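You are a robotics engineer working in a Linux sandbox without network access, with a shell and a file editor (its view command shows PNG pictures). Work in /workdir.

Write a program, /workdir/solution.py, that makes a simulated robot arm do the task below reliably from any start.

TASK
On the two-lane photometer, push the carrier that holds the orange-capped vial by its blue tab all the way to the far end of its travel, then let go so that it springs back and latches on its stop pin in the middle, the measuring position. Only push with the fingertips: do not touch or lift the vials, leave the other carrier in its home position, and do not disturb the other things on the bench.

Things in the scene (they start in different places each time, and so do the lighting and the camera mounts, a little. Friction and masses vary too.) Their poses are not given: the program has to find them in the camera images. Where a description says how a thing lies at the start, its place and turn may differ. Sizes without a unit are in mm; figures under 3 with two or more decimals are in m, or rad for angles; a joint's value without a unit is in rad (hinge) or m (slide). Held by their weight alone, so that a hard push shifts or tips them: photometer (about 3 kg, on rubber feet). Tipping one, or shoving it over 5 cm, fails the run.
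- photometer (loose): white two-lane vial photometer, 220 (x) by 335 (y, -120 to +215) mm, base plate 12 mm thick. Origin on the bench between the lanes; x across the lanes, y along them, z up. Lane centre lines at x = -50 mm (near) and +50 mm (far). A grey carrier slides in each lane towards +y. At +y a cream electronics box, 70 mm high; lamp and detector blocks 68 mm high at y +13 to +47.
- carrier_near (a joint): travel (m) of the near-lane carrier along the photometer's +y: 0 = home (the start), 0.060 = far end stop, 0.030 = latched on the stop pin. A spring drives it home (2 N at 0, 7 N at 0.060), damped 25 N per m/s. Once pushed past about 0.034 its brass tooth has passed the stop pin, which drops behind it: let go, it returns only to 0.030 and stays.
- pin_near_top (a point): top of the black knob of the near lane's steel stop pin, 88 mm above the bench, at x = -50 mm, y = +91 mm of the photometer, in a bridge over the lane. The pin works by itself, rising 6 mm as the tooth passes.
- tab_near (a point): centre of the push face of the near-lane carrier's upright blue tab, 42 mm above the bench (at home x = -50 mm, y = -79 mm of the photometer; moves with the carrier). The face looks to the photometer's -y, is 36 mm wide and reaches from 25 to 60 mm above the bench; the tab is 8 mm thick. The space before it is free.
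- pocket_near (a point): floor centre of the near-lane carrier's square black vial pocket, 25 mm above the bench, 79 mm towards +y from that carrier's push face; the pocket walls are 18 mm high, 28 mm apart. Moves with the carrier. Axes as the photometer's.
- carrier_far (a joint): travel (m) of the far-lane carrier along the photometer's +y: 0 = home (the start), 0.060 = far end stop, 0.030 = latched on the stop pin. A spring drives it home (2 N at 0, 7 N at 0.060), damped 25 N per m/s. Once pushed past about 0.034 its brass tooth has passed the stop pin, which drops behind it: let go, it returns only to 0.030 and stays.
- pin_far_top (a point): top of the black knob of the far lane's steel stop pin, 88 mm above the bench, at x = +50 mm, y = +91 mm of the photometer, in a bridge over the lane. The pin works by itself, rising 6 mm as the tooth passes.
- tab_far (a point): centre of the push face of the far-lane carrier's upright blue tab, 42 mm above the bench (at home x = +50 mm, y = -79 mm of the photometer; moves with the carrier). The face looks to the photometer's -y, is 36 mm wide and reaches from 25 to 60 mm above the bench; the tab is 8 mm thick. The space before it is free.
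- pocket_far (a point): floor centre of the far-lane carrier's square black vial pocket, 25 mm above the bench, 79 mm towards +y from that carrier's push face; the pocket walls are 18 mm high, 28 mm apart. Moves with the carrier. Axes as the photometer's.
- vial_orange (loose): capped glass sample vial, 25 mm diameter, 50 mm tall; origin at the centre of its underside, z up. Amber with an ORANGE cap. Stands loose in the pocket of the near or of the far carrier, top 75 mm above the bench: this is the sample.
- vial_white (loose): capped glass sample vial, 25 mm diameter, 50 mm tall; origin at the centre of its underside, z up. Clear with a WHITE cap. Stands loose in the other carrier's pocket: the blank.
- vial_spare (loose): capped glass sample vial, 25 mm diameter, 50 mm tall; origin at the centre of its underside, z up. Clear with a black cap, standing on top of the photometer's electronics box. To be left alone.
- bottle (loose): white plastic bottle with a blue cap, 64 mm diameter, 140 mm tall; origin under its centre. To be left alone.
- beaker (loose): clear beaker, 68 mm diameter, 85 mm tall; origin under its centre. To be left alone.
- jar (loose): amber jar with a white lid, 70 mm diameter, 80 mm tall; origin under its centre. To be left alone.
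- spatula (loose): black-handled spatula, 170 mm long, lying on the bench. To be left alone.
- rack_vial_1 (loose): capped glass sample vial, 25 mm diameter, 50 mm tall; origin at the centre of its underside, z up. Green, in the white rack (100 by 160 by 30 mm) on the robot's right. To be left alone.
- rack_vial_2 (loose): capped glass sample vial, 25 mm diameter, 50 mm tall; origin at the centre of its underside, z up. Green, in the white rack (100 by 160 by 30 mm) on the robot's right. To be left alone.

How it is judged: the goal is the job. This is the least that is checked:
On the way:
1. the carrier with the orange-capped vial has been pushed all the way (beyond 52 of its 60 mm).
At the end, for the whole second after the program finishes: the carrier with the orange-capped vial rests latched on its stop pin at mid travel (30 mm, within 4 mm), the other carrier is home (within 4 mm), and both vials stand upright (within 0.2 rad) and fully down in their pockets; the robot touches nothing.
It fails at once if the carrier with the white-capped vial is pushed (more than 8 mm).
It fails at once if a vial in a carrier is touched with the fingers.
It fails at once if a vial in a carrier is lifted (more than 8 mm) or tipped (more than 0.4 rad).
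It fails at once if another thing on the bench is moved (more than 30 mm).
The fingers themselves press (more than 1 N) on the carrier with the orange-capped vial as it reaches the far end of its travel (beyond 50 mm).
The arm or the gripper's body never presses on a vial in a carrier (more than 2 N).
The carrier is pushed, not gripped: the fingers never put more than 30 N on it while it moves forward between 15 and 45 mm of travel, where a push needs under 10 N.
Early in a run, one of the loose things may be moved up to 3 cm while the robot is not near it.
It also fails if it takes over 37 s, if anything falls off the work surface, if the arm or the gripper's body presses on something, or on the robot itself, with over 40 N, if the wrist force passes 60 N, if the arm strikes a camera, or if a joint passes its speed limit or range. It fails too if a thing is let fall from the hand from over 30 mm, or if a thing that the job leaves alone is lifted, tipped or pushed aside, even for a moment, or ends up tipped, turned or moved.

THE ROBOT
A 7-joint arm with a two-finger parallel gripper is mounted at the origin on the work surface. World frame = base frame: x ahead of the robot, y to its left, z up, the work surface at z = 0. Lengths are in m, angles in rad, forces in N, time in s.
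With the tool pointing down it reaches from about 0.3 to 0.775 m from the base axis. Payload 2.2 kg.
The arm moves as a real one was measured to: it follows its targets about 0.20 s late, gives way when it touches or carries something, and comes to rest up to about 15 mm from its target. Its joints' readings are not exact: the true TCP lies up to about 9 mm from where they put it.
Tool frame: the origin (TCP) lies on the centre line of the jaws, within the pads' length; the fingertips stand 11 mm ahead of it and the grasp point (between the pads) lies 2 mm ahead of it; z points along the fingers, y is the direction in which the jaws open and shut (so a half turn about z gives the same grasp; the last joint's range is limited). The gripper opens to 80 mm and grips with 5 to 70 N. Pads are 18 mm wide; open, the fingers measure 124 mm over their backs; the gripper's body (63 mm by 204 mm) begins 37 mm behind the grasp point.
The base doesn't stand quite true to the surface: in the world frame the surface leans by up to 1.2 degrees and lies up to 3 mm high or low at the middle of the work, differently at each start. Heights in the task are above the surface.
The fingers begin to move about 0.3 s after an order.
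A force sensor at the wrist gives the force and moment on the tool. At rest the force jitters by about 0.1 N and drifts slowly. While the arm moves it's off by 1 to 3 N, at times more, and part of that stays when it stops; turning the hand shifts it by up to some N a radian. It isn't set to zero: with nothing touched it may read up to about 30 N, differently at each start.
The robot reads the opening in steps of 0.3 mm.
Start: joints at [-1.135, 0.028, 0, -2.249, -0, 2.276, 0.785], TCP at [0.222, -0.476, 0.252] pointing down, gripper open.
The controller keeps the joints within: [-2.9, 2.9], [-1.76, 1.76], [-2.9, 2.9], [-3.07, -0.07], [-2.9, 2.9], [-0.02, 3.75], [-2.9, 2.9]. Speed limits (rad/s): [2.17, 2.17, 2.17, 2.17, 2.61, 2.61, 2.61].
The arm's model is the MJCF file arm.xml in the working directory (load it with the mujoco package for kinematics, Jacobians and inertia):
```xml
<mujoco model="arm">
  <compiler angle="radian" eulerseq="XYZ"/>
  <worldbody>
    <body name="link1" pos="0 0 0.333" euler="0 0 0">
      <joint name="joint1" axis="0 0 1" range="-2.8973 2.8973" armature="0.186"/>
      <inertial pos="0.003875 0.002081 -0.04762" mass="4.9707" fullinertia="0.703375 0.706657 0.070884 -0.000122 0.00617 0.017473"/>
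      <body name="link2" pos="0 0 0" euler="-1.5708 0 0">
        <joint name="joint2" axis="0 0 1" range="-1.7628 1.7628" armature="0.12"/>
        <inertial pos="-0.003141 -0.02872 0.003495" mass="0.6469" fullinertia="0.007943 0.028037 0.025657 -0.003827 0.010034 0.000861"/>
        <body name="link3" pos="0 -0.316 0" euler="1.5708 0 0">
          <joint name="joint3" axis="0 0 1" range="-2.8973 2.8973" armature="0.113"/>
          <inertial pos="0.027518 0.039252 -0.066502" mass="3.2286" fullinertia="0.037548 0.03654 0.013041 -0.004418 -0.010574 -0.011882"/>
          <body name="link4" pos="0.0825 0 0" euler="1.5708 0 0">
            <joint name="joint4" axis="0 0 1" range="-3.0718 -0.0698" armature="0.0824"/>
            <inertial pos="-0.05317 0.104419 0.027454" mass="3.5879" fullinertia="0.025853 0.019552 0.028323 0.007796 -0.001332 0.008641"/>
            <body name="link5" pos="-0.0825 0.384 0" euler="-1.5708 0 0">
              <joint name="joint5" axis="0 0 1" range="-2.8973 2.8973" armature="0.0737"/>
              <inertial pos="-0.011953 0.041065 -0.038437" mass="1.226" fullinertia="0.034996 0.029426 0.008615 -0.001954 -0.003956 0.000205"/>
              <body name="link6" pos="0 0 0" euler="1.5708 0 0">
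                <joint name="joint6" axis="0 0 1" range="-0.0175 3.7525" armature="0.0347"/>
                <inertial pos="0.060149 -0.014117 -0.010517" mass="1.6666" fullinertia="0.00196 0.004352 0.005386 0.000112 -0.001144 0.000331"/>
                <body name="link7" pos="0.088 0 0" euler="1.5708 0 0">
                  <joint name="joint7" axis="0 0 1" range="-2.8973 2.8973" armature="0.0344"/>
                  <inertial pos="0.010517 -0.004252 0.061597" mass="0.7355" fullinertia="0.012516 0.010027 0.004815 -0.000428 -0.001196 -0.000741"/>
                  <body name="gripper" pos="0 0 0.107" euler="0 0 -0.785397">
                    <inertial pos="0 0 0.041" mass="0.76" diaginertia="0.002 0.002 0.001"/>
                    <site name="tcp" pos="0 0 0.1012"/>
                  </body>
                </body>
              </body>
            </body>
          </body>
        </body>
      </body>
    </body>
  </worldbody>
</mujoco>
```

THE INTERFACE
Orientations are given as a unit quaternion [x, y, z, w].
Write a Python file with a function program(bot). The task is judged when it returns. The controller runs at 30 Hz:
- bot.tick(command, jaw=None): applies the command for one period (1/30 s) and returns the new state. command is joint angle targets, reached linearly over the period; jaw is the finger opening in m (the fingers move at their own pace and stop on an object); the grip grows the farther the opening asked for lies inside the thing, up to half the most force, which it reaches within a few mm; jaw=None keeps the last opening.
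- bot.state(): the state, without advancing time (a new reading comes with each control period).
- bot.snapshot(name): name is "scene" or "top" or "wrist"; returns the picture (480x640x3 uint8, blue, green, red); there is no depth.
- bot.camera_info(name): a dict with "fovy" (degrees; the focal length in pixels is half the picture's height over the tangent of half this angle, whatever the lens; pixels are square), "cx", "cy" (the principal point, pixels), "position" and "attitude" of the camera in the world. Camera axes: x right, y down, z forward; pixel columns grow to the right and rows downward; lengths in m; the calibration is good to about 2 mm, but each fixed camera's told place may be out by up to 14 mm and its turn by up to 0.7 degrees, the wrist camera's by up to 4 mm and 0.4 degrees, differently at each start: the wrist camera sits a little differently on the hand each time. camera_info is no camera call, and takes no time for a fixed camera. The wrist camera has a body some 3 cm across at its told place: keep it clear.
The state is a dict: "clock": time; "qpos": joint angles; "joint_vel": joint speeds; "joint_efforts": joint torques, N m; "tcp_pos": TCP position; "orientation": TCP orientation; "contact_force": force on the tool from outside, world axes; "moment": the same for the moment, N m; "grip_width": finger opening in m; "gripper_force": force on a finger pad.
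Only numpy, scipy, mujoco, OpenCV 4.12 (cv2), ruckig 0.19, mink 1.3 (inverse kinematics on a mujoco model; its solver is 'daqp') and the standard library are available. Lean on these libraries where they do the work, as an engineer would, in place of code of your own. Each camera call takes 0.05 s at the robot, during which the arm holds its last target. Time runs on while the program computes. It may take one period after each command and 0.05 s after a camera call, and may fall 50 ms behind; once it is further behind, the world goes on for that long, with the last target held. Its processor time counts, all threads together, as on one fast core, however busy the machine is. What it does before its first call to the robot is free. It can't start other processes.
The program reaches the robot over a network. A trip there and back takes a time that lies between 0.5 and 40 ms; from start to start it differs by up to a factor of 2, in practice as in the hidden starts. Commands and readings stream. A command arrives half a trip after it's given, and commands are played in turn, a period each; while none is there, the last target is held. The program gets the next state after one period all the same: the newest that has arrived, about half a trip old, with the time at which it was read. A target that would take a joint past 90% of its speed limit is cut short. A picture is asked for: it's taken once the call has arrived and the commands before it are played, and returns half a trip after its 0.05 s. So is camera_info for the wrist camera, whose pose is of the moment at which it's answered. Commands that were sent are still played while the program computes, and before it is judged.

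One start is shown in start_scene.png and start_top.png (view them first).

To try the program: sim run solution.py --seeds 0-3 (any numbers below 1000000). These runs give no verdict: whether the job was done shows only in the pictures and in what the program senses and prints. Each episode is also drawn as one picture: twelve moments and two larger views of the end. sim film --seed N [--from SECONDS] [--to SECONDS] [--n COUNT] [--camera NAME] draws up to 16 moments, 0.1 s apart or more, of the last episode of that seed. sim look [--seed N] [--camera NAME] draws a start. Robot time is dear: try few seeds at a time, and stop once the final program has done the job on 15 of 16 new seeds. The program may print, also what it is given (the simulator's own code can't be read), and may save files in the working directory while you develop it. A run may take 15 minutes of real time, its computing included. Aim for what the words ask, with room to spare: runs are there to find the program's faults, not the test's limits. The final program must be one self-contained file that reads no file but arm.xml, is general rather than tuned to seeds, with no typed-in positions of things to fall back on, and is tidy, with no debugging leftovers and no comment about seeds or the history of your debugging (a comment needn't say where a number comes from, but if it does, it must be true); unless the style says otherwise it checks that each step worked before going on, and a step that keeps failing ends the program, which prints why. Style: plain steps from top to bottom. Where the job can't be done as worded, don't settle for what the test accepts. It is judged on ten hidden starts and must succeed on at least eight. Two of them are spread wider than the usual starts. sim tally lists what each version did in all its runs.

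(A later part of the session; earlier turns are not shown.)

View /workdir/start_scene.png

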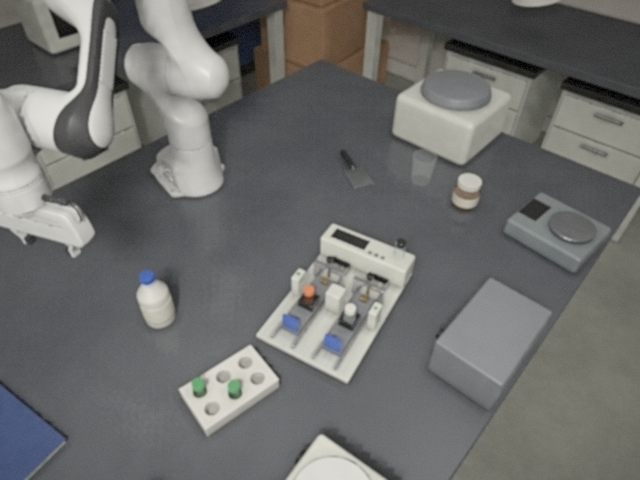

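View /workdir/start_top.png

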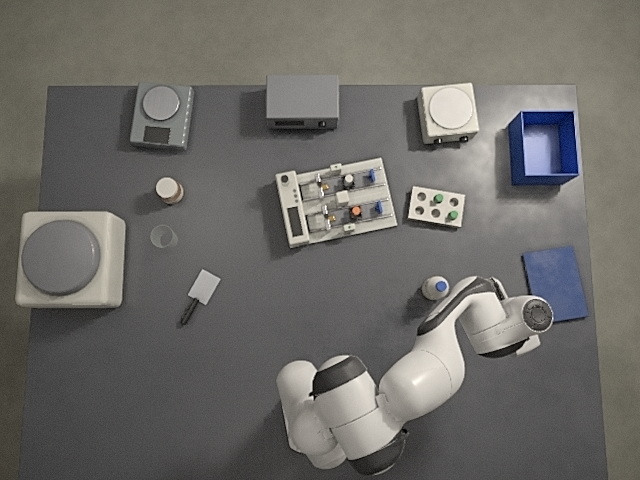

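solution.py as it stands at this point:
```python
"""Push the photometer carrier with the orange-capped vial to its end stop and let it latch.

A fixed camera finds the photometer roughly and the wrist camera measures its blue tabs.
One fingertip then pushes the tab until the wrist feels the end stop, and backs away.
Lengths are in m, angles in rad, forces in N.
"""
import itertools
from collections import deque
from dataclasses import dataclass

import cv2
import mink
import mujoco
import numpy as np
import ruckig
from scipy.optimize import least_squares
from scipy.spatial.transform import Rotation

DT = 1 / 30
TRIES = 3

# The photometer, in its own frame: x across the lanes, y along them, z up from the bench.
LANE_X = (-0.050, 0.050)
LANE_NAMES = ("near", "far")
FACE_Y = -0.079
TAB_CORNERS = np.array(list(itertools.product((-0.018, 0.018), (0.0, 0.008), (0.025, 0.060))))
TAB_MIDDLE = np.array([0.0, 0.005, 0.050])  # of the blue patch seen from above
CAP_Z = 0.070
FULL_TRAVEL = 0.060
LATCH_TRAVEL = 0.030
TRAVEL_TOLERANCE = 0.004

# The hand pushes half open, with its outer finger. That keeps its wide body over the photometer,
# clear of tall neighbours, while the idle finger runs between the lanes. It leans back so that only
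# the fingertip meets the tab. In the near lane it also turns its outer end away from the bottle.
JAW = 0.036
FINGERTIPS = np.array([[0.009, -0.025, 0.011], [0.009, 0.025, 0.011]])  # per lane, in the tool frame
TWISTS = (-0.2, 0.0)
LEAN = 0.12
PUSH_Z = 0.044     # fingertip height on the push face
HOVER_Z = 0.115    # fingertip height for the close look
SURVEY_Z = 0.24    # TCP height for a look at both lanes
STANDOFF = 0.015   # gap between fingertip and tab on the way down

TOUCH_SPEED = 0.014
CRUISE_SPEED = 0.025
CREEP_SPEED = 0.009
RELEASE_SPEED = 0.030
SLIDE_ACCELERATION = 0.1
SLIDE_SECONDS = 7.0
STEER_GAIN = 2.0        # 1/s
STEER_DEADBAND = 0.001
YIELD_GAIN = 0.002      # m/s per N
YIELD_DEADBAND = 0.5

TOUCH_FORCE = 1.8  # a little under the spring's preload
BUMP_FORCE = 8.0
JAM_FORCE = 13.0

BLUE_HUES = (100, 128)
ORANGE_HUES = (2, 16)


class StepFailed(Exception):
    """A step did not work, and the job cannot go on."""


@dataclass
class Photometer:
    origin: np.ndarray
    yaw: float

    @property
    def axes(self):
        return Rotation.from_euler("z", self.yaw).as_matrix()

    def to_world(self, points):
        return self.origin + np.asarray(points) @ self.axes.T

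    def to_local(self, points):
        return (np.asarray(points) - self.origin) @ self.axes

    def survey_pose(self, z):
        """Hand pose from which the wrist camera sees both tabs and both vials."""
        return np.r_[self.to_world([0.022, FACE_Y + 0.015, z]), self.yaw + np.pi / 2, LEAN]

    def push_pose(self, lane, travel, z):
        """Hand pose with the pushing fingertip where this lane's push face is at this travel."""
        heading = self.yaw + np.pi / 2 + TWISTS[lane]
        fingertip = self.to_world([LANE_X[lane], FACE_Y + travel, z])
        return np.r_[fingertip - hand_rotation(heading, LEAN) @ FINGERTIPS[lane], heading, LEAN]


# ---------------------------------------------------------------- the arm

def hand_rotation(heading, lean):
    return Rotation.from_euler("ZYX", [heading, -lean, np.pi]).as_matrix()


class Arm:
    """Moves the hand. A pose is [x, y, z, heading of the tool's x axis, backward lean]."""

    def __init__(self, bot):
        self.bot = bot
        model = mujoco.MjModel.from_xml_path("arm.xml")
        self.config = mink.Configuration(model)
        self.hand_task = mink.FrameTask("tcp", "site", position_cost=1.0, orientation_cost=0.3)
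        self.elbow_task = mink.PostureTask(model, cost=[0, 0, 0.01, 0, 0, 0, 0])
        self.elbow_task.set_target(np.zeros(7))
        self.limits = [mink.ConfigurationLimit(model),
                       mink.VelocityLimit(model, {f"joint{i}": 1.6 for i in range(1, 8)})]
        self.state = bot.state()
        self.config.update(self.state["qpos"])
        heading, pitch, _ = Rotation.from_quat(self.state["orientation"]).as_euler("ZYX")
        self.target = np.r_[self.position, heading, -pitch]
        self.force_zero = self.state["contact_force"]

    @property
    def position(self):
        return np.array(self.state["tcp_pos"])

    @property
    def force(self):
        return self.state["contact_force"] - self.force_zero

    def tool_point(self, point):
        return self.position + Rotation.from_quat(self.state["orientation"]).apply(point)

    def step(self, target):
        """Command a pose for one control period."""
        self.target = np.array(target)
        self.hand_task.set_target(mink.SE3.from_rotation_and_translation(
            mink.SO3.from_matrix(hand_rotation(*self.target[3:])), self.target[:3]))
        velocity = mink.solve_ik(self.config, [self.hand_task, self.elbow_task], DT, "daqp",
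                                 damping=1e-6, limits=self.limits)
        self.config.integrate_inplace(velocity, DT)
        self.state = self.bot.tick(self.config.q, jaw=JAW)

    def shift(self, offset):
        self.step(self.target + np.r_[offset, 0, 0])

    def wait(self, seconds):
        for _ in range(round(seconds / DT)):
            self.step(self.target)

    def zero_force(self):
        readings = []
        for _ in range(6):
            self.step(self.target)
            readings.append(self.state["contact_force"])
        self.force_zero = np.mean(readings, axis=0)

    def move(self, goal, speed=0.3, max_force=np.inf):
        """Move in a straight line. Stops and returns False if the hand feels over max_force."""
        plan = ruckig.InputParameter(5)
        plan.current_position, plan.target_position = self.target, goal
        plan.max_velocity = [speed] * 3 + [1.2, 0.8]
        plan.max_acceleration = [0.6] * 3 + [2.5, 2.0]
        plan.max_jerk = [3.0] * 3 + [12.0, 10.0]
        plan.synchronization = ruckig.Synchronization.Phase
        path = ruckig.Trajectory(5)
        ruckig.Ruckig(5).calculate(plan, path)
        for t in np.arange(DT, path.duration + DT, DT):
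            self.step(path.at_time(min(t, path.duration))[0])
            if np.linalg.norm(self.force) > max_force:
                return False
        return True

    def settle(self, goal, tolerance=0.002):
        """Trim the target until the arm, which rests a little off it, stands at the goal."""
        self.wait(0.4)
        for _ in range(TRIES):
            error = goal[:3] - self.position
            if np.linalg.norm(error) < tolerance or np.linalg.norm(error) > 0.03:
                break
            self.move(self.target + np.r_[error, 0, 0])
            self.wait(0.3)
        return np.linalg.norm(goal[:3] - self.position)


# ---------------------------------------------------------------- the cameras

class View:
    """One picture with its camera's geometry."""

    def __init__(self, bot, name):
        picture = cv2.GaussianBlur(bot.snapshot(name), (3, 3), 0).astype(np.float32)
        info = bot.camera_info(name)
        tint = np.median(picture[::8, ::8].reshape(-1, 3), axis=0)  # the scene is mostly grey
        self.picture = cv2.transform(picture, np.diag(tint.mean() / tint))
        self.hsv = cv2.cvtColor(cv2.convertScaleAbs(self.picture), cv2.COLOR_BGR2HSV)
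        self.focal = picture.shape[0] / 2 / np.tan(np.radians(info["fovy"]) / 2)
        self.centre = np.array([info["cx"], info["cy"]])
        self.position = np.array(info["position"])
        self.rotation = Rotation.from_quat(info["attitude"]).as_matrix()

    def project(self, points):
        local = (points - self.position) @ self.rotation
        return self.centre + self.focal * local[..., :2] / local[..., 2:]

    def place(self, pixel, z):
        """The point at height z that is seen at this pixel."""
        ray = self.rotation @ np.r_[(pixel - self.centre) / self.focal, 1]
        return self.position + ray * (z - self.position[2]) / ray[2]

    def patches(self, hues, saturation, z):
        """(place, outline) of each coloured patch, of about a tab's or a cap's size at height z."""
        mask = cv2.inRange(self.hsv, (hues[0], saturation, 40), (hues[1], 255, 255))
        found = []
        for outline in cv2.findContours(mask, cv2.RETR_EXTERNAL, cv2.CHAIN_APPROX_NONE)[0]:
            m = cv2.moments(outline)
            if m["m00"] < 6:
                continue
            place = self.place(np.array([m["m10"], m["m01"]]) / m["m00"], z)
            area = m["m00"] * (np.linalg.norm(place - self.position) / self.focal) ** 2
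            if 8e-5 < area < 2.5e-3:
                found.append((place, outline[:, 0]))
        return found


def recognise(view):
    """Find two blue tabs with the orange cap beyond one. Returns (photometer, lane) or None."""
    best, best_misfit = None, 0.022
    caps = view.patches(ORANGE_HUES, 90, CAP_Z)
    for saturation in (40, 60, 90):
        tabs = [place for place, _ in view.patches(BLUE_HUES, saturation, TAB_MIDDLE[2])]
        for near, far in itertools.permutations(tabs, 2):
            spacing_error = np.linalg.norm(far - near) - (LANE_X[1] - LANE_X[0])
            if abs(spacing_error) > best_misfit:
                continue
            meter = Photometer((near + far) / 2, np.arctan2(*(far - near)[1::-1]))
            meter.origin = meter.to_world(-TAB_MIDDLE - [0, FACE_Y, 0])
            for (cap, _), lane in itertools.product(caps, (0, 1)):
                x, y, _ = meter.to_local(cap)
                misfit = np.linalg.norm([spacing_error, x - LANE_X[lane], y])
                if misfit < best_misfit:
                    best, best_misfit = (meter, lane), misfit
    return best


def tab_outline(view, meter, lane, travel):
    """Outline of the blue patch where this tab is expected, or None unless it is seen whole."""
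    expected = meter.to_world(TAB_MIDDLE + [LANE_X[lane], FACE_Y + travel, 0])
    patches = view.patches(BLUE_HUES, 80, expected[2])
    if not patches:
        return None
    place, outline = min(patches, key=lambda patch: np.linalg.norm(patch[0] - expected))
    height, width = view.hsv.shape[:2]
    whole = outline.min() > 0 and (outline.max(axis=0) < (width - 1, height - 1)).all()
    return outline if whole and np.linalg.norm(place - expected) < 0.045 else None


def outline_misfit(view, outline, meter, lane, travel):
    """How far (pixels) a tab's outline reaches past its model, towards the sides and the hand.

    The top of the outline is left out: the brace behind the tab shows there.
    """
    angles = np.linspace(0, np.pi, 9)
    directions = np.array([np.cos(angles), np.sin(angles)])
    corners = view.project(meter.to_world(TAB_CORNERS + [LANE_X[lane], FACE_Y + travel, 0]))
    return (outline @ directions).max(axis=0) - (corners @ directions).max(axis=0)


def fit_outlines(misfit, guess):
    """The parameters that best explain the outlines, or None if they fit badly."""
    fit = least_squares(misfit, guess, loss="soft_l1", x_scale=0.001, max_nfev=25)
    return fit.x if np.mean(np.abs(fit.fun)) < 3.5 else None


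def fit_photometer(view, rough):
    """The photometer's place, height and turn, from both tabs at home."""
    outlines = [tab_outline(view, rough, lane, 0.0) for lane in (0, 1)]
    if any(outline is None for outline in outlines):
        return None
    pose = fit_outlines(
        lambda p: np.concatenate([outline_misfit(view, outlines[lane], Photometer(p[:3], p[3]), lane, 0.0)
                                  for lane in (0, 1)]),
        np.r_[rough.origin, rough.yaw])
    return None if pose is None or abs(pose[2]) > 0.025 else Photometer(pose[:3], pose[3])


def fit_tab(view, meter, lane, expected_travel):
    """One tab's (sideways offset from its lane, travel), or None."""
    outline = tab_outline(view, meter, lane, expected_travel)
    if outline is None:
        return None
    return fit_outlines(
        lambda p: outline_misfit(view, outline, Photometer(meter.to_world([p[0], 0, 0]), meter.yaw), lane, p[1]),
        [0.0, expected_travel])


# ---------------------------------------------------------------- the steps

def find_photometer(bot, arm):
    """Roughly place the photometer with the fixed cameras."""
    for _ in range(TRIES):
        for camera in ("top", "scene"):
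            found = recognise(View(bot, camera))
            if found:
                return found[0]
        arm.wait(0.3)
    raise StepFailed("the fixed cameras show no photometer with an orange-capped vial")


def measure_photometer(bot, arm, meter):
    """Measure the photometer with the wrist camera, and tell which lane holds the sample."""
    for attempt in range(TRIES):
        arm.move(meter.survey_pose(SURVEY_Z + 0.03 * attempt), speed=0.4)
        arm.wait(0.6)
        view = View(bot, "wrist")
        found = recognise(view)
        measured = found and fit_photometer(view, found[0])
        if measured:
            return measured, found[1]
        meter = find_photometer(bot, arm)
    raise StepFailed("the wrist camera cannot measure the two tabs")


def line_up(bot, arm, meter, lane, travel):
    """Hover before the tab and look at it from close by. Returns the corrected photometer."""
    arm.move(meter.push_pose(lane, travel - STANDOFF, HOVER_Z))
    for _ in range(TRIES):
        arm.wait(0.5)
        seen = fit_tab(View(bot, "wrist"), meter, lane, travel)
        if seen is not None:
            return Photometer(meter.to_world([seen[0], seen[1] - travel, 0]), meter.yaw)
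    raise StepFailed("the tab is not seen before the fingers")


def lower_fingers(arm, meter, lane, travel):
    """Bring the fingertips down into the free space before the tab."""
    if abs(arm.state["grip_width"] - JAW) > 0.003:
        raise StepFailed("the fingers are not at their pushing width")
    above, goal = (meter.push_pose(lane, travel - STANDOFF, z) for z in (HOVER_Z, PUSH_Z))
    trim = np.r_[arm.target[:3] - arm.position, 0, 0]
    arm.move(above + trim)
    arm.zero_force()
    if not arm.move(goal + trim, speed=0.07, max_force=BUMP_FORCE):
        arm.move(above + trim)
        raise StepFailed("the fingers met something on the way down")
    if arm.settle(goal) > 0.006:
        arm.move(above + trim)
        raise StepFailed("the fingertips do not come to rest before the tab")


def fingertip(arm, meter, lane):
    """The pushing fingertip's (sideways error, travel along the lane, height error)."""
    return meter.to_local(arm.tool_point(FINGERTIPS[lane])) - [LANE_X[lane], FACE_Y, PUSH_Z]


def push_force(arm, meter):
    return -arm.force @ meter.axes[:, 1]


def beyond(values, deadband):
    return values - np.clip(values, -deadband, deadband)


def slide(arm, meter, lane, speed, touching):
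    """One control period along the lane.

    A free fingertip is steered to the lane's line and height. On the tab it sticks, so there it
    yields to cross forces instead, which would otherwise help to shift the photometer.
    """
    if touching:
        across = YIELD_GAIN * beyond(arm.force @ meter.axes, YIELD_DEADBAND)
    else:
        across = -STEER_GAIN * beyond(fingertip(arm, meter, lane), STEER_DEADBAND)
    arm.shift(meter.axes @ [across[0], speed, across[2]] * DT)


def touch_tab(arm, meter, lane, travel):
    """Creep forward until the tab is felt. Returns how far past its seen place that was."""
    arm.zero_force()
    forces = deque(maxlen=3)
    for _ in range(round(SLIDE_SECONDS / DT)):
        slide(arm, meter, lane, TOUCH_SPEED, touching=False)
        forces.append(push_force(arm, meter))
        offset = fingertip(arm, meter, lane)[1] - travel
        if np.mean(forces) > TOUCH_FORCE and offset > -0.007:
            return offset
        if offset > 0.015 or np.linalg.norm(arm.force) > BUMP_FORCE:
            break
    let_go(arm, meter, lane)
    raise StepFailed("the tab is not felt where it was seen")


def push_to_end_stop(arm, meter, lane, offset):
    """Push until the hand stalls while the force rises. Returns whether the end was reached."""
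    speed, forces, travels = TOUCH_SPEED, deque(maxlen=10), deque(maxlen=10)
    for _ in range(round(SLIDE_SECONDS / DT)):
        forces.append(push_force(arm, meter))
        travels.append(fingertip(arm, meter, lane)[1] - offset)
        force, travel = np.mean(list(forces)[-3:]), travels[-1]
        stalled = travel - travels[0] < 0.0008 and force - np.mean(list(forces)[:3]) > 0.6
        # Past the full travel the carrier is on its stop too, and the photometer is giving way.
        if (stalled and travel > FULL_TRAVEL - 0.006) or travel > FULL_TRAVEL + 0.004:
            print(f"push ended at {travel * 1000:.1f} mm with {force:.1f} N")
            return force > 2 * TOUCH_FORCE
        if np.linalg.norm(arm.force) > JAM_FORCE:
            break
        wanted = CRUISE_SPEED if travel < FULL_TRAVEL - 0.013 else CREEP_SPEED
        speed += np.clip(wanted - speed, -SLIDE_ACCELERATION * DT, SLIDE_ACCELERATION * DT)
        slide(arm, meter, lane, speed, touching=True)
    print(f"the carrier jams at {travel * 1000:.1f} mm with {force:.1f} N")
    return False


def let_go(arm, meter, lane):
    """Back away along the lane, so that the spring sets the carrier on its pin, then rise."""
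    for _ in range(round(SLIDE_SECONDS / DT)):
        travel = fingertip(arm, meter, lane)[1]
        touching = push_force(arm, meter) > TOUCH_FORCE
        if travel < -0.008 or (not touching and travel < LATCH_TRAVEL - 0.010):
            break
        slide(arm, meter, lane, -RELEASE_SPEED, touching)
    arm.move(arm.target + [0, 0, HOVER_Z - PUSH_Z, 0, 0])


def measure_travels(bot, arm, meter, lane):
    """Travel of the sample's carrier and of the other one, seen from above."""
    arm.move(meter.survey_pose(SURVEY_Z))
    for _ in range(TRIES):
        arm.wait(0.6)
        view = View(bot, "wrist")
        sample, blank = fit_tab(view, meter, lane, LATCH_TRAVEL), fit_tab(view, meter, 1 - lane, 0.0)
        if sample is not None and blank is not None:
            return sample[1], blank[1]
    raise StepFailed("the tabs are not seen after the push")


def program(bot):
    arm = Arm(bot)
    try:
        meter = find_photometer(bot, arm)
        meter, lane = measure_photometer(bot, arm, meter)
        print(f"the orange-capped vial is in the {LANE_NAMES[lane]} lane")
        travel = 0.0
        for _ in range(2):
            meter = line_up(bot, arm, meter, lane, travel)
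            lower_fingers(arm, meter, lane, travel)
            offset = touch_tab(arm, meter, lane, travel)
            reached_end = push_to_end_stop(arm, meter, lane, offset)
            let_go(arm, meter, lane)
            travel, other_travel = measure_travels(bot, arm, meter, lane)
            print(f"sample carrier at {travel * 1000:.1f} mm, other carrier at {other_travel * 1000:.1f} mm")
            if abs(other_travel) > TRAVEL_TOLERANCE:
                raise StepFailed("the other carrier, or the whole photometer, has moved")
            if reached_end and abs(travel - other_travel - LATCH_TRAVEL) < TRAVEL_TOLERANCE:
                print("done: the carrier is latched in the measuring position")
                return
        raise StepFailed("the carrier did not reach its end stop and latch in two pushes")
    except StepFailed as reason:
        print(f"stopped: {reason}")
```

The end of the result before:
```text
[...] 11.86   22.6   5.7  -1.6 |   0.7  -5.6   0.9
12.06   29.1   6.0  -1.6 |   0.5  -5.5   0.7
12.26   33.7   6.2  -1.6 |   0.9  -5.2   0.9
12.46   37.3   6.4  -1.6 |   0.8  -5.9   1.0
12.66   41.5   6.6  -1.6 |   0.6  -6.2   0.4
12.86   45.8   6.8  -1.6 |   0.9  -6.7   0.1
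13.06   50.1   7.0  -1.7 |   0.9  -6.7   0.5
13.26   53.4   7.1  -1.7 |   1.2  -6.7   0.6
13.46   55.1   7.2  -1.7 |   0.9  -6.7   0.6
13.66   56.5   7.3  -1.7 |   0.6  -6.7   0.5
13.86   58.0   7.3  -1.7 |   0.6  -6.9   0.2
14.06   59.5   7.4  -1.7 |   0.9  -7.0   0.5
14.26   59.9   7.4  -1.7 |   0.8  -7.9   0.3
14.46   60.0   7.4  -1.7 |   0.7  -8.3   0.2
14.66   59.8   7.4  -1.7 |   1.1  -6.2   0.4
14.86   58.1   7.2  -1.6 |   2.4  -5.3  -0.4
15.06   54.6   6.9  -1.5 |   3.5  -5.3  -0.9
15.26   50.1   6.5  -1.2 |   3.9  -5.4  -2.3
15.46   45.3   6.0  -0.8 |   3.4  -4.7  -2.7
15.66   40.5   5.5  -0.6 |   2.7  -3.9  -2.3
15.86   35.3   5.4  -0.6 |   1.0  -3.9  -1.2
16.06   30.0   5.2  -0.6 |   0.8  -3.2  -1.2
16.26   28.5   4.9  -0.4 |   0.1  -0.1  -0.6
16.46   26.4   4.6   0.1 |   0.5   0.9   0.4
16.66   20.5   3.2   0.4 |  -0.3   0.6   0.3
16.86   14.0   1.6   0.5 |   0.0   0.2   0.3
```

```bash
cd /workdir; sim film --seed 130 --from 8.6 --to 14.4 --n 4 --camera wrist;  sim film --seed 115 --from 8.6 --to 14.4 --n 4 --camera wrist; python -c "
import cv2,glob,numpy as np,os
f=sorted(glob.glob('pics/part_*'),key=os.path.getmtime)[-2:]
cv2.imwrite('m.png',np.vstack([cv2.imread(x) for x in f]))"
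```

View /workdir/m.png

```text
picture: /workdir/pics/part_2_130.png
picture: /workdir/pics/part_3_115.png
```

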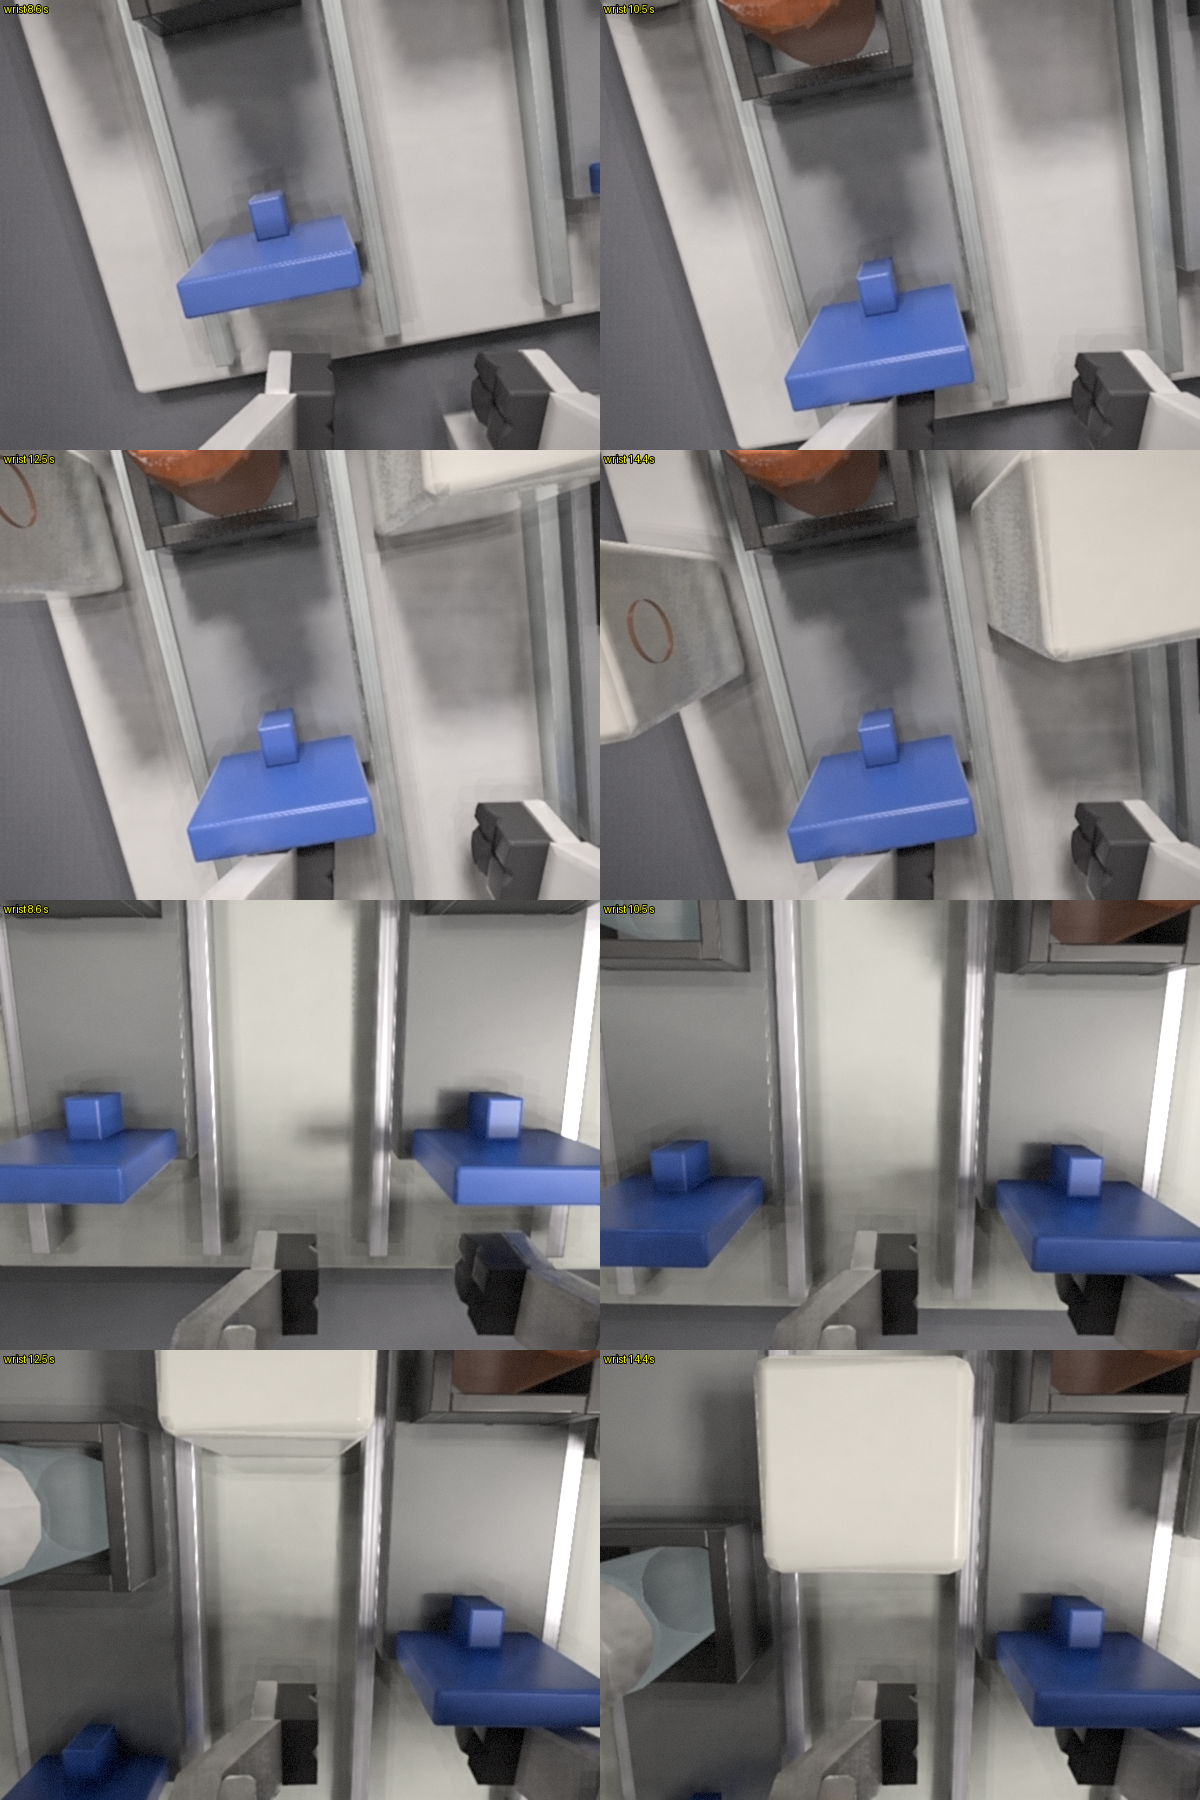

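```bash
cd /workdir; python - <<'E'
s=open('solution.py').read()
def rep(a,b):
    global s
    assert s.count(a)==1,a
    s=s.replace(a,b)
rep('''        self.picture = cv2.transform(picture, np.diag(tint.mean() / tint))
        self.hsv = cv2.cvtColor(cv2.convertScaleAbs(self.picture), cv2.COLOR_BGR2HSV)''','''        balanced = cv2.transform(picture, np.diag(tint.mean() / tint))
        self.hsv = cv2.cvtColor(cv2.convertScaleAbs(balanced), cv2.COLOR_BGR2HSV)''')
rep("[0.6] * 3 + [2.5, 2.0]","[0.8] * 3 + [2.5, 2.0]"); rep("[3.0] * 3 + [12.0","[5.0] * 3 + [12.0")
rep('''        meter, lane = measure_photometer(bot, arm, meter)''','''        surveyed, lane = measure_photometer(bot, arm, meter)''')
rep("meter = line_up(bot, arm, meter,","meter = line_up(bot, arm, surveyed,")
rep("= measure_travels(bot, arm, meter, lane)","= measure_travels(bot, arm, surveyed, lane)")
rep('''    def shift(self, offset):
        self.step(self.target + np.r_[offset, 0, 0])''','''    def shift(self, offset):
        self.step(self.target + np.r_[offset, 0, 0])''')
rep("Bring the fingertips down","Bring the fingers down")
rep('''"the fingertips do not come''','''"the fingers do not come''')
rep('''stands at the goal."""''','''stands at the goal.

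        Returns the distance that is left.
        """''')
open('solution.py','w').write(s)
E
cat solution.py; sim run solution.py --seeds 200-203
```

```text
"""Push the photometer carrier with the orange-capped vial to its end stop and let it latch.

A fixed camera finds the photometer roughly and the wrist camera measures its blue tabs.
One fingertip then pushes the tab until the wrist feels the end stop, and backs away.
Lengths are in m, angles in rad, forces in N.
"""
import itertools
from collections import deque
from dataclasses import dataclass

import cv2
import mink
import mujoco
import numpy as np
import ruckig
from scipy.optimize import least_squares
from scipy.spatial.transform import Rotation

DT = 1 / 30
TRIES = 3

# The photometer, in its own frame: x across the lanes, y along them, z up from the bench.
LANE_X = (-0.050, 0.050)
LANE_NAMES = ("near", "far")
FACE_Y = -0.079
TAB_CORNERS = np.array(list(itertools.product((-0.018, 0.018), (0.0, 0.008), (0.025, 0.060))))
TAB_MIDDLE = np.array([0.0, 0.005, 0.050])  # of the blue patch seen from above
CAP_Z = 0.070
FULL_TRAVEL = 0.060
LATCH_TRAVEL = 0.030
TRAVEL_TOLERANCE = 0.004

# The hand pushes half open, with its outer finger. That keeps its wide body over the photometer,
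# clear of tall neighbours, while the idle finger runs between the lanes. It leans back so that only
# the fingertip meets the tab. In the near lane it also turns its outer end away from the bottle.
JAW = 0.036
FINGERTIPS = np.array([[0.009, -0.025, 0.011], [0.009, 0.025, 0.011]])  # per lane, in the tool frame
TWISTS = (-0.2, 0.0)
LEAN = 0.12
PUSH_Z = 0.044     # fingertip height on the push face
HOVER_Z = 0.115    # fingertip height for the close look
SURVEY_Z = 0.24    # TCP height for a look at both lanes
STANDOFF = 0.015   # gap between fingertip and tab on the way down

TOUCH_SPEED = 0.014
CRUISE_SPEED = 0.025
CREEP_SPEED = 0.009
RELEASE_SPEED = 0.030
SLIDE_ACCELERATION = 0.1
SLIDE_SECONDS = 7.0
STEER_GAIN = 2.0        # 1/s
STEER_DEADBAND = 0.001
YIELD_GAIN = 0.002      # m/s per N
YIELD_DEADBAND = 0.5

TOUCH_FORCE = 1.8  # a little under the spring's preload
BUMP_FORCE = 8.0
JAM_FORCE = 13.0

BLUE_HUES = (100, 128)
ORANGE_HUES = (2, 16)


class StepFailed(Exception):
    """A step did not work, and the job cannot go on."""


@dataclass
class Photometer:
    origin: np.ndarray
    yaw: float

    @property
    def axes(self):
        return Rotation.from_euler("z", self.yaw).as_matrix()

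    def to_world(self, points):
        return self.origin + np.asarray(points) @ self.axes.T

    def to_local(self, points):
        return (np.asarray(points) - self.origin) @ self.axes

    def survey_pose(self, z):
        """Hand pose from which the wrist camera sees both tabs and both vials."""
        return np.r_[self.to_world([0.022, FACE_Y + 0.015, z]), self.yaw + np.pi / 2, LEAN]

    def push_pose(self, lane, travel, z):
        """Hand pose with the pushing fingertip where this lane's push face is at this travel."""
        heading = self.yaw + np.pi / 2 + TWISTS[lane]
        fingertip = self.to_world([LANE_X[lane], FACE_Y + travel, z])
        return np.r_[fingertip - hand_rotation(heading, LEAN) @ FINGERTIPS[lane], heading, LEAN]


# ---------------------------------------------------------------- the arm

def hand_rotation(heading, lean):
    return Rotation.from_euler("ZYX", [heading, -lean, np.pi]).as_matrix()


class Arm:
    """Moves the hand. A pose is [x, y, z, heading of the tool's x axis, backward lean]."""

    def __init__(self, bot):
        self.bot = bot
        model = mujoco.MjModel.from_xml_path("arm.xml")
        self.config = mink.Configuration(model)
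        self.hand_task = mink.FrameTask("tcp", "site", position_cost=1.0, orientation_cost=0.3)
        self.elbow_task = mink.PostureTask(model, cost=[0, 0, 0.01, 0, 0, 0, 0])
        self.elbow_task.set_target(np.zeros(7))
        self.limits = [mink.ConfigurationLimit(model),
                       mink.VelocityLimit(model, {f"joint{i}": 1.6 for i in range(1, 8)})]
        self.state = bot.state()
        self.config.update(self.state["qpos"])
        heading, pitch, _ = Rotation.from_quat(self.state["orientation"]).as_euler("ZYX")
        self.target = np.r_[self.position, heading, -pitch]
        self.force_zero = self.state["contact_force"]

    @property
    def position(self):
        return np.array(self.state["tcp_pos"])

    @property
    def force(self):
        return self.state["contact_force"] - self.force_zero

    def tool_point(self, point):
        return self.position + Rotation.from_quat(self.state["orientation"]).apply(point)

    def step(self, target):
        """Command a pose for one control period."""
        self.target = np.array(target)
        self.hand_task.set_target(mink.SE3.from_rotation_and_translation(
            mink.SO3.from_matrix(hand_rotation(*self.target[3:])), self.target[:3]))
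        velocity = mink.solve_ik(self.config, [self.hand_task, self.elbow_task], DT, "daqp",
                                 damping=1e-6, limits=self.limits)
        self.config.integrate_inplace(velocity, DT)
        self.state = self.bot.tick(self.config.q, jaw=JAW)

    def shift(self, offset):
        self.step(self.target + np.r_[offset, 0, 0])

    def wait(self, seconds):
        for _ in range(round(seconds / DT)):
            self.step(self.target)

    def zero_force(self):
        readings = []
        for _ in range(6):
            self.step(self.target)
            readings.append(self.state["contact_force"])
        self.force_zero = np.mean(readings, axis=0)

    def move(self, goal, speed=0.3, max_force=np.inf):
        """Move in a straight line. Stops and returns False if the hand feels over max_force."""
        plan = ruckig.InputParameter(5)
        plan.current_position, plan.target_position = self.target, goal
        plan.max_velocity = [speed] * 3 + [1.2, 0.8]
        plan.max_acceleration = [0.8] * 3 + [2.5, 2.0]
        plan.max_jerk = [5.0] * 3 + [12.0, 10.0]
        plan.synchronization = ruckig.Synchronization.Phase
        path = ruckig.Trajectory(5)
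        ruckig.Ruckig(5).calculate(plan, path)
        for t in np.arange(DT, path.duration + DT, DT):
            self.step(path.at_time(min(t, path.duration))[0])
            if np.linalg.norm(self.force) > max_force:
                return False
        return True

    def settle(self, goal, tolerance=0.002):
        """Trim the target until the arm, which rests a little off it, stands at the goal.

        Returns the distance that is left.
        """
        self.wait(0.4)
        for _ in range(TRIES):
            error = goal[:3] - self.position
            if np.linalg.norm(error) < tolerance or np.linalg.norm(error) > 0.03:
                break
            self.move(self.target + np.r_[error, 0, 0])
            self.wait(0.3)
        return np.linalg.norm(goal[:3] - self.position)


# ---------------------------------------------------------------- the cameras

class View:
    """One picture with its camera's geometry."""

    def __init__(self, bot, name):
        picture = cv2.GaussianBlur(bot.snapshot(name), (3, 3), 0).astype(np.float32)
        info = bot.camera_info(name)
        tint = np.median(picture[::8, ::8].reshape(-1, 3), axis=0)  # the scene is mostly grey
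        balanced = cv2.transform(picture, np.diag(tint.mean() / tint))
        self.hsv = cv2.cvtColor(cv2.convertScaleAbs(balanced), cv2.COLOR_BGR2HSV)
        self.focal = picture.shape[0] / 2 / np.tan(np.radians(info["fovy"]) / 2)
        self.centre = np.array([info["cx"], info["cy"]])
        self.position = np.array(info["position"])
        self.rotation = Rotation.from_quat(info["attitude"]).as_matrix()

    def project(self, points):
        local = (points - self.position) @ self.rotation
        return self.centre + self.focal * local[..., :2] / local[..., 2:]

    def place(self, pixel, z):
        """The point at height z that is seen at this pixel."""
        ray = self.rotation @ np.r_[(pixel - self.centre) / self.focal, 1]
        return self.position + ray * (z - self.position[2]) / ray[2]

    def patches(self, hues, saturation, z):
        """(place, outline) of each coloured patch, of about a tab's or a cap's size at height z."""
        mask = cv2.inRange(self.hsv, (hues[0], saturation, 40), (hues[1], 255, 255))
        found = []
        for outline in cv2.findContours(mask, cv2.RETR_EXTERNAL, cv2.CHAIN_APPROX_NONE)[0]:
            m = cv2.moments(outline)
            if m["m00"] < 6:
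                continue
            place = self.place(np.array([m["m10"], m["m01"]]) / m["m00"], z)
            area = m["m00"] * (np.linalg.norm(place - self.position) / self.focal) ** 2
            if 8e-5 < area < 2.5e-3:
                found.append((place, outline[:, 0]))
        return found


def recognise(view):
    """Find two blue tabs with the orange cap beyond one. Returns (photometer, lane) or None."""
    best, best_misfit = None, 0.022
    caps = view.patches(ORANGE_HUES, 90, CAP_Z)
    for saturation in (40, 60, 90):
        tabs = [place for place, _ in view.patches(BLUE_HUES, saturation, TAB_MIDDLE[2])]
        for near, far in itertools.permutations(tabs, 2):
            spacing_error = np.linalg.norm(far - near) - (LANE_X[1] - LANE_X[0])
            if abs(spacing_error) > best_misfit:
                continue
            meter = Photometer((near + far) / 2, np.arctan2(*(far - near)[1::-1]))
            meter.origin = meter.to_world(-TAB_MIDDLE - [0, FACE_Y, 0])
            for (cap, _), lane in itertools.product(caps, (0, 1)):
                x, y, _ = meter.to_local(cap)
                misfit = np.linalg.norm([spacing_error, x - LANE_X[lane], y])
                if misfit < best_misfit:
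                    best, best_misfit = (meter, lane), misfit
    return best


def tab_outline(view, meter, lane, travel):
    """Outline of the blue patch where this tab is expected, or None unless it is seen whole."""
    expected = meter.to_world(TAB_MIDDLE + [LANE_X[lane], FACE_Y + travel, 0])
    patches = view.patches(BLUE_HUES, 80, expected[2])
    if not patches:
        return None
    place, outline = min(patches, key=lambda patch: np.linalg.norm(patch[0] - expected))
    height, width = view.hsv.shape[:2]
    whole = outline.min() > 0 and (outline.max(axis=0) < (width - 1, height - 1)).all()
    return outline if whole and np.linalg.norm(place - expected) < 0.045 else None


def outline_misfit(view, outline, meter, lane, travel):
    """How far (pixels) a tab's outline reaches past its model, towards the sides and the hand.

    The top of the outline is left out: the brace behind the tab shows there.
    """
    angles = np.linspace(0, np.pi, 9)
    directions = np.array([np.cos(angles), np.sin(angles)])
    corners = view.project(meter.to_world(TAB_CORNERS + [LANE_X[lane], FACE_Y + travel, 0]))
    return (outline @ directions).max(axis=0) - (corners @ directions).max(axis=0)


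def fit_outlines(misfit, guess):
    """The parameters that best explain the outlines, or None if they fit badly."""
    fit = least_squares(misfit, guess, loss="soft_l1", x_scale=0.001, max_nfev=25)
    return fit.x if np.mean(np.abs(fit.fun)) < 3.5 else None


def fit_photometer(view, rough):
    """The photometer's place, height and turn, from both tabs at home."""
    outlines = [tab_outline(view, rough, lane, 0.0) for lane in (0, 1)]
    if any(outline is None for outline in outlines):
        return None
    pose = fit_outlines(
        lambda p: np.concatenate([outline_misfit(view, outlines[lane], Photometer(p[:3], p[3]), lane, 0.0)
                                  for lane in (0, 1)]),
        np.r_[rough.origin, rough.yaw])
    return None if pose is None or abs(pose[2]) > 0.025 else Photometer(pose[:3], pose[3])


def fit_tab(view, meter, lane, expected_travel):
    """One tab's (sideways offset from its lane, travel), or None."""
    outline = tab_outline(view, meter, lane, expected_travel)
    if outline is None:
        return None
    return fit_outlines(
        lambda p: outline_misfit(view, outline, Photometer(meter.to_world([p[0], 0, 0]), meter.yaw), lane, p[1]),
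        [0.0, expected_travel])


# ---------------------------------------------------------------- the steps

def find_photometer(bot, arm):
    """Roughly place the photometer with the fixed cameras."""
    for _ in range(TRIES):
        for camera in ("top", "scene"):
            found = recognise(View(bot, camera))
            if found:
                return found[0]
        arm.wait(0.3)
    raise StepFailed("the fixed cameras show no photometer with an orange-capped vial")


def measure_photometer(bot, arm, meter):
    """Measure the photometer with the wrist camera, and tell which lane holds the sample."""
    for attempt in range(TRIES):
        arm.move(meter.survey_pose(SURVEY_Z + 0.03 * attempt), speed=0.4)
        arm.wait(0.6)
        view = View(bot, "wrist")
        found = recognise(view)
        measured = found and fit_photometer(view, found[0])
        if measured:
            return measured, found[1]
        meter = find_photometer(bot, arm)
    raise StepFailed("the wrist camera cannot measure the two tabs")


def line_up(bot, arm, meter, lane, travel):
    """Hover before the tab and look at it from close by. Returns the corrected photometer."""
    arm.move(meter.push_pose(lane, travel - STANDOFF, HOVER_Z))
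    for _ in range(TRIES):
        arm.wait(0.5)
        seen = fit_tab(View(bot, "wrist"), meter, lane, travel)
        if seen is not None:
            return Photometer(meter.to_world([seen[0], seen[1] - travel, 0]), meter.yaw)
    raise StepFailed("the tab is not seen before the fingers")


def lower_fingers(arm, meter, lane, travel):
    """Bring the fingers down into the free space before the tab."""
    if abs(arm.state["grip_width"] - JAW) > 0.003:
        raise StepFailed("the fingers are not at their pushing width")
    above, goal = (meter.push_pose(lane, travel - STANDOFF, z) for z in (HOVER_Z, PUSH_Z))
    trim = np.r_[arm.target[:3] - arm.position, 0, 0]
    arm.move(above + trim)
    arm.zero_force()
    if not arm.move(goal + trim, speed=0.07, max_force=BUMP_FORCE):
        arm.move(above + trim)
        raise StepFailed("the fingers met something on the way down")
    if arm.settle(goal) > 0.006:
        arm.move(above + trim)
        raise StepFailed("the fingers do not come to rest before the tab")


def fingertip(arm, meter, lane):
    """The pushing fingertip's (sideways error, travel along the lane, height error)."""
    return meter.to_local(arm.tool_point(FINGERTIPS[lane])) - [LANE_X[lane], FACE_Y, PUSH_Z]


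def push_force(arm, meter):
    return -arm.force @ meter.axes[:, 1]


def beyond(values, deadband):
    return values - np.clip(values, -deadband, deadband)


def slide(arm, meter, lane, speed, touching):
    """One control period along the lane.

    A free fingertip is steered to the lane's line and height. On the tab it sticks, so there it
    yields to cross forces instead, which would otherwise help to shift the photometer.
    """
    if touching:
        across = YIELD_GAIN * beyond(arm.force @ meter.axes, YIELD_DEADBAND)
    else:
        across = -STEER_GAIN * beyond(fingertip(arm, meter, lane), STEER_DEADBAND)
    arm.shift(meter.axes @ [across[0], speed, across[2]] * DT)


def touch_tab(arm, meter, lane, travel):
    """Creep forward until the tab is felt. Returns how far past its seen place that was."""
    arm.zero_force()
    forces = deque(maxlen=3)
    for _ in range(round(SLIDE_SECONDS / DT)):
        slide(arm, meter, lane, TOUCH_SPEED, touching=False)
        forces.append(push_force(arm, meter))
        offset = fingertip(arm, meter, lane)[1] - travel
        if np.mean(forces) > TOUCH_FORCE and offset > -0.007:
            return offset
        if offset > 0.015 or np.linalg.norm(arm.force) > BUMP_FORCE:
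            break
    let_go(arm, meter, lane)
    raise StepFailed("the tab is not felt where it was seen")


def push_to_end_stop(arm, meter, lane, offset):
    """Push until the hand stalls while the force rises. Returns whether the end was reached."""
    speed, forces, travels = TOUCH_SPEED, deque(maxlen=10), deque(maxlen=10)
    for _ in range(round(SLIDE_SECONDS / DT)):
        forces.append(push_force(arm, meter))
        travels.append(fingertip(arm, meter, lane)[1] - offset)
        force, travel = np.mean(list(forces)[-3:]), travels[-1]
        stalled = travel - travels[0] < 0.0008 and force - np.mean(list(forces)[:3]) > 0.6
        # Past the full travel the carrier is on its stop too, and the photometer is giving way.
        if (stalled and travel > FULL_TRAVEL - 0.006) or travel > FULL_TRAVEL + 0.004:
            print(f"push ended at {travel * 1000:.1f} mm with {force:.1f} N")
            return force > 2 * TOUCH_FORCE
        if np.linalg.norm(arm.force) > JAM_FORCE:
            break
        wanted = CRUISE_SPEED if travel < FULL_TRAVEL - 0.013 else CREEP_SPEED
        speed += np.clip(wanted - speed, -SLIDE_ACCELERATION * DT, SLIDE_ACCELERATION * DT)
        slide(arm, meter, lane, speed, touching=True)
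    print(f"the carrier jams at {travel * 1000:.1f} mm with {force:.1f} N")
    return False


def let_go(arm, meter, lane):
    """Back away along the lane, so that the spring sets the carrier on its pin, then rise."""
    for _ in range(round(SLIDE_SECONDS / DT)):
        travel = fingertip(arm, meter, lane)[1]
        touching = push_force(arm, meter) > TOUCH_FORCE
        if travel < -0.008 or (not touching and travel < LATCH_TRAVEL - 0.010):
            break
        slide(arm, meter, lane, -RELEASE_SPEED, touching)
    arm.move(arm.target + [0, 0, HOVER_Z - PUSH_Z, 0, 0])


def measure_travels(bot, arm, meter, lane):
    """Travel of the sample's carrier and of the other one, seen from above."""
    arm.move(meter.survey_pose(SURVEY_Z))
    for _ in range(TRIES):
        arm.wait(0.6)
        view = View(bot, "wrist")
        sample, blank = fit_tab(view, meter, lane, LATCH_TRAVEL), fit_tab(view, meter, 1 - lane, 0.0)
        if sample is not None and blank is not None:
            return sample[1], blank[1]
    raise StepFailed("the tabs are not seen after the push")


def program(bot):
    arm = Arm(bot)
    try:
        meter = find_photometer(bot, arm)
        surveyed, lane = measure_photometer(bot, arm, meter)
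        print(f"the orange-capped vial is in the {LANE_NAMES[lane]} lane")
        travel = 0.0
        for _ in range(2):
            meter = line_up(bot, arm, surveyed, lane, travel)
            lower_fingers(arm, meter, lane, travel)
            offset = touch_tab(arm, meter, lane, travel)
            reached_end = push_to_end_stop(arm, meter, lane, offset)
            let_go(arm, meter, lane)
            travel, other_travel = measure_travels(bot, arm, surveyed, lane)
            print(f"sample carrier at {travel * 1000:.1f} mm, other carrier at {other_travel * 1000:.1f} mm")
            if abs(other_travel) > TRAVEL_TOLERANCE:
                raise StepFailed("the other carrier, or the whole photometer, has moved")
            if reached_end and abs(travel - other_travel - LATCH_TRAVEL) < TRAVEL_TOLERANCE:
                print("done: the carrier is latched in the measuring position")
                return
        raise StepFailed("the carrier did not reach its end stop and latch in two pushes")
    except StepFailed as reason:
        print(f"stopped: {reason}")
seed 200: ran (19.47 s)
  peaks (forces smoothed over 0.04 s; joint_speed as a share of its limit): {'wrist_N': 9.14, 'joint_speed': 0.29}
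  printed:
    the orange-capped vial is in the near lane
    push ended at 60.8 mm with 8.7 N
    sample carrier at 29.4 mm, other carrier at -0.8 mm
    done: the carrier is latched in the measuring position
seed 201: ran (19.95 s)
  peaks (forces smoothed over 0.04 s; joint_speed as a share of its limit): {'wrist_N': 8.82, 'joint_speed': 0.31}
  printed:
    the orange-capped vial is in the near lane
    push ended at 61.2 mm with 8.7 N
    sample carrier at 28.9 mm, other carrier at 0.1 mm
    done: the carrier is latched in the measuring position
seed 202: ran (20.73 s)
  peaks (forces smoothed over 0.04 s; joint_speed as a share of its limit): {'wrist_N': 8.67, 'joint_speed': 0.34}
  printed:
    the orange-capped vial is in the far lane
    push ended at 60.9 mm with 8.5 N
    sample carrier at 29.9 mm, other carrier at 0.3 mm
    done: the carrier is latched in the measuring position
seed 203: ran (20.43 s)
  peaks (forces smoothed over 0.04 s; joint_speed as a share of its limit): {'wrist_N': 8.74, 'joint_speed': 0.34}
  printed:
    the orange-capped vial is in the near lane
    push ended at 61.1 mm with 8.1 N
    sample carrier at 29.3 mm, other carrier at -0.3 mm
    done: the carrier is latched in the measuring position
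seed 200 drawn, picture: /workdir/pics/film_13_200.png
seed 201 drawn, picture: /workdir/pics/film_13_201.png
seed 202 drawn, picture: /workdir/pics/film_13_202.png
seed 203 drawn, picture: /workdir/pics/film_13_203.png
4 run
```

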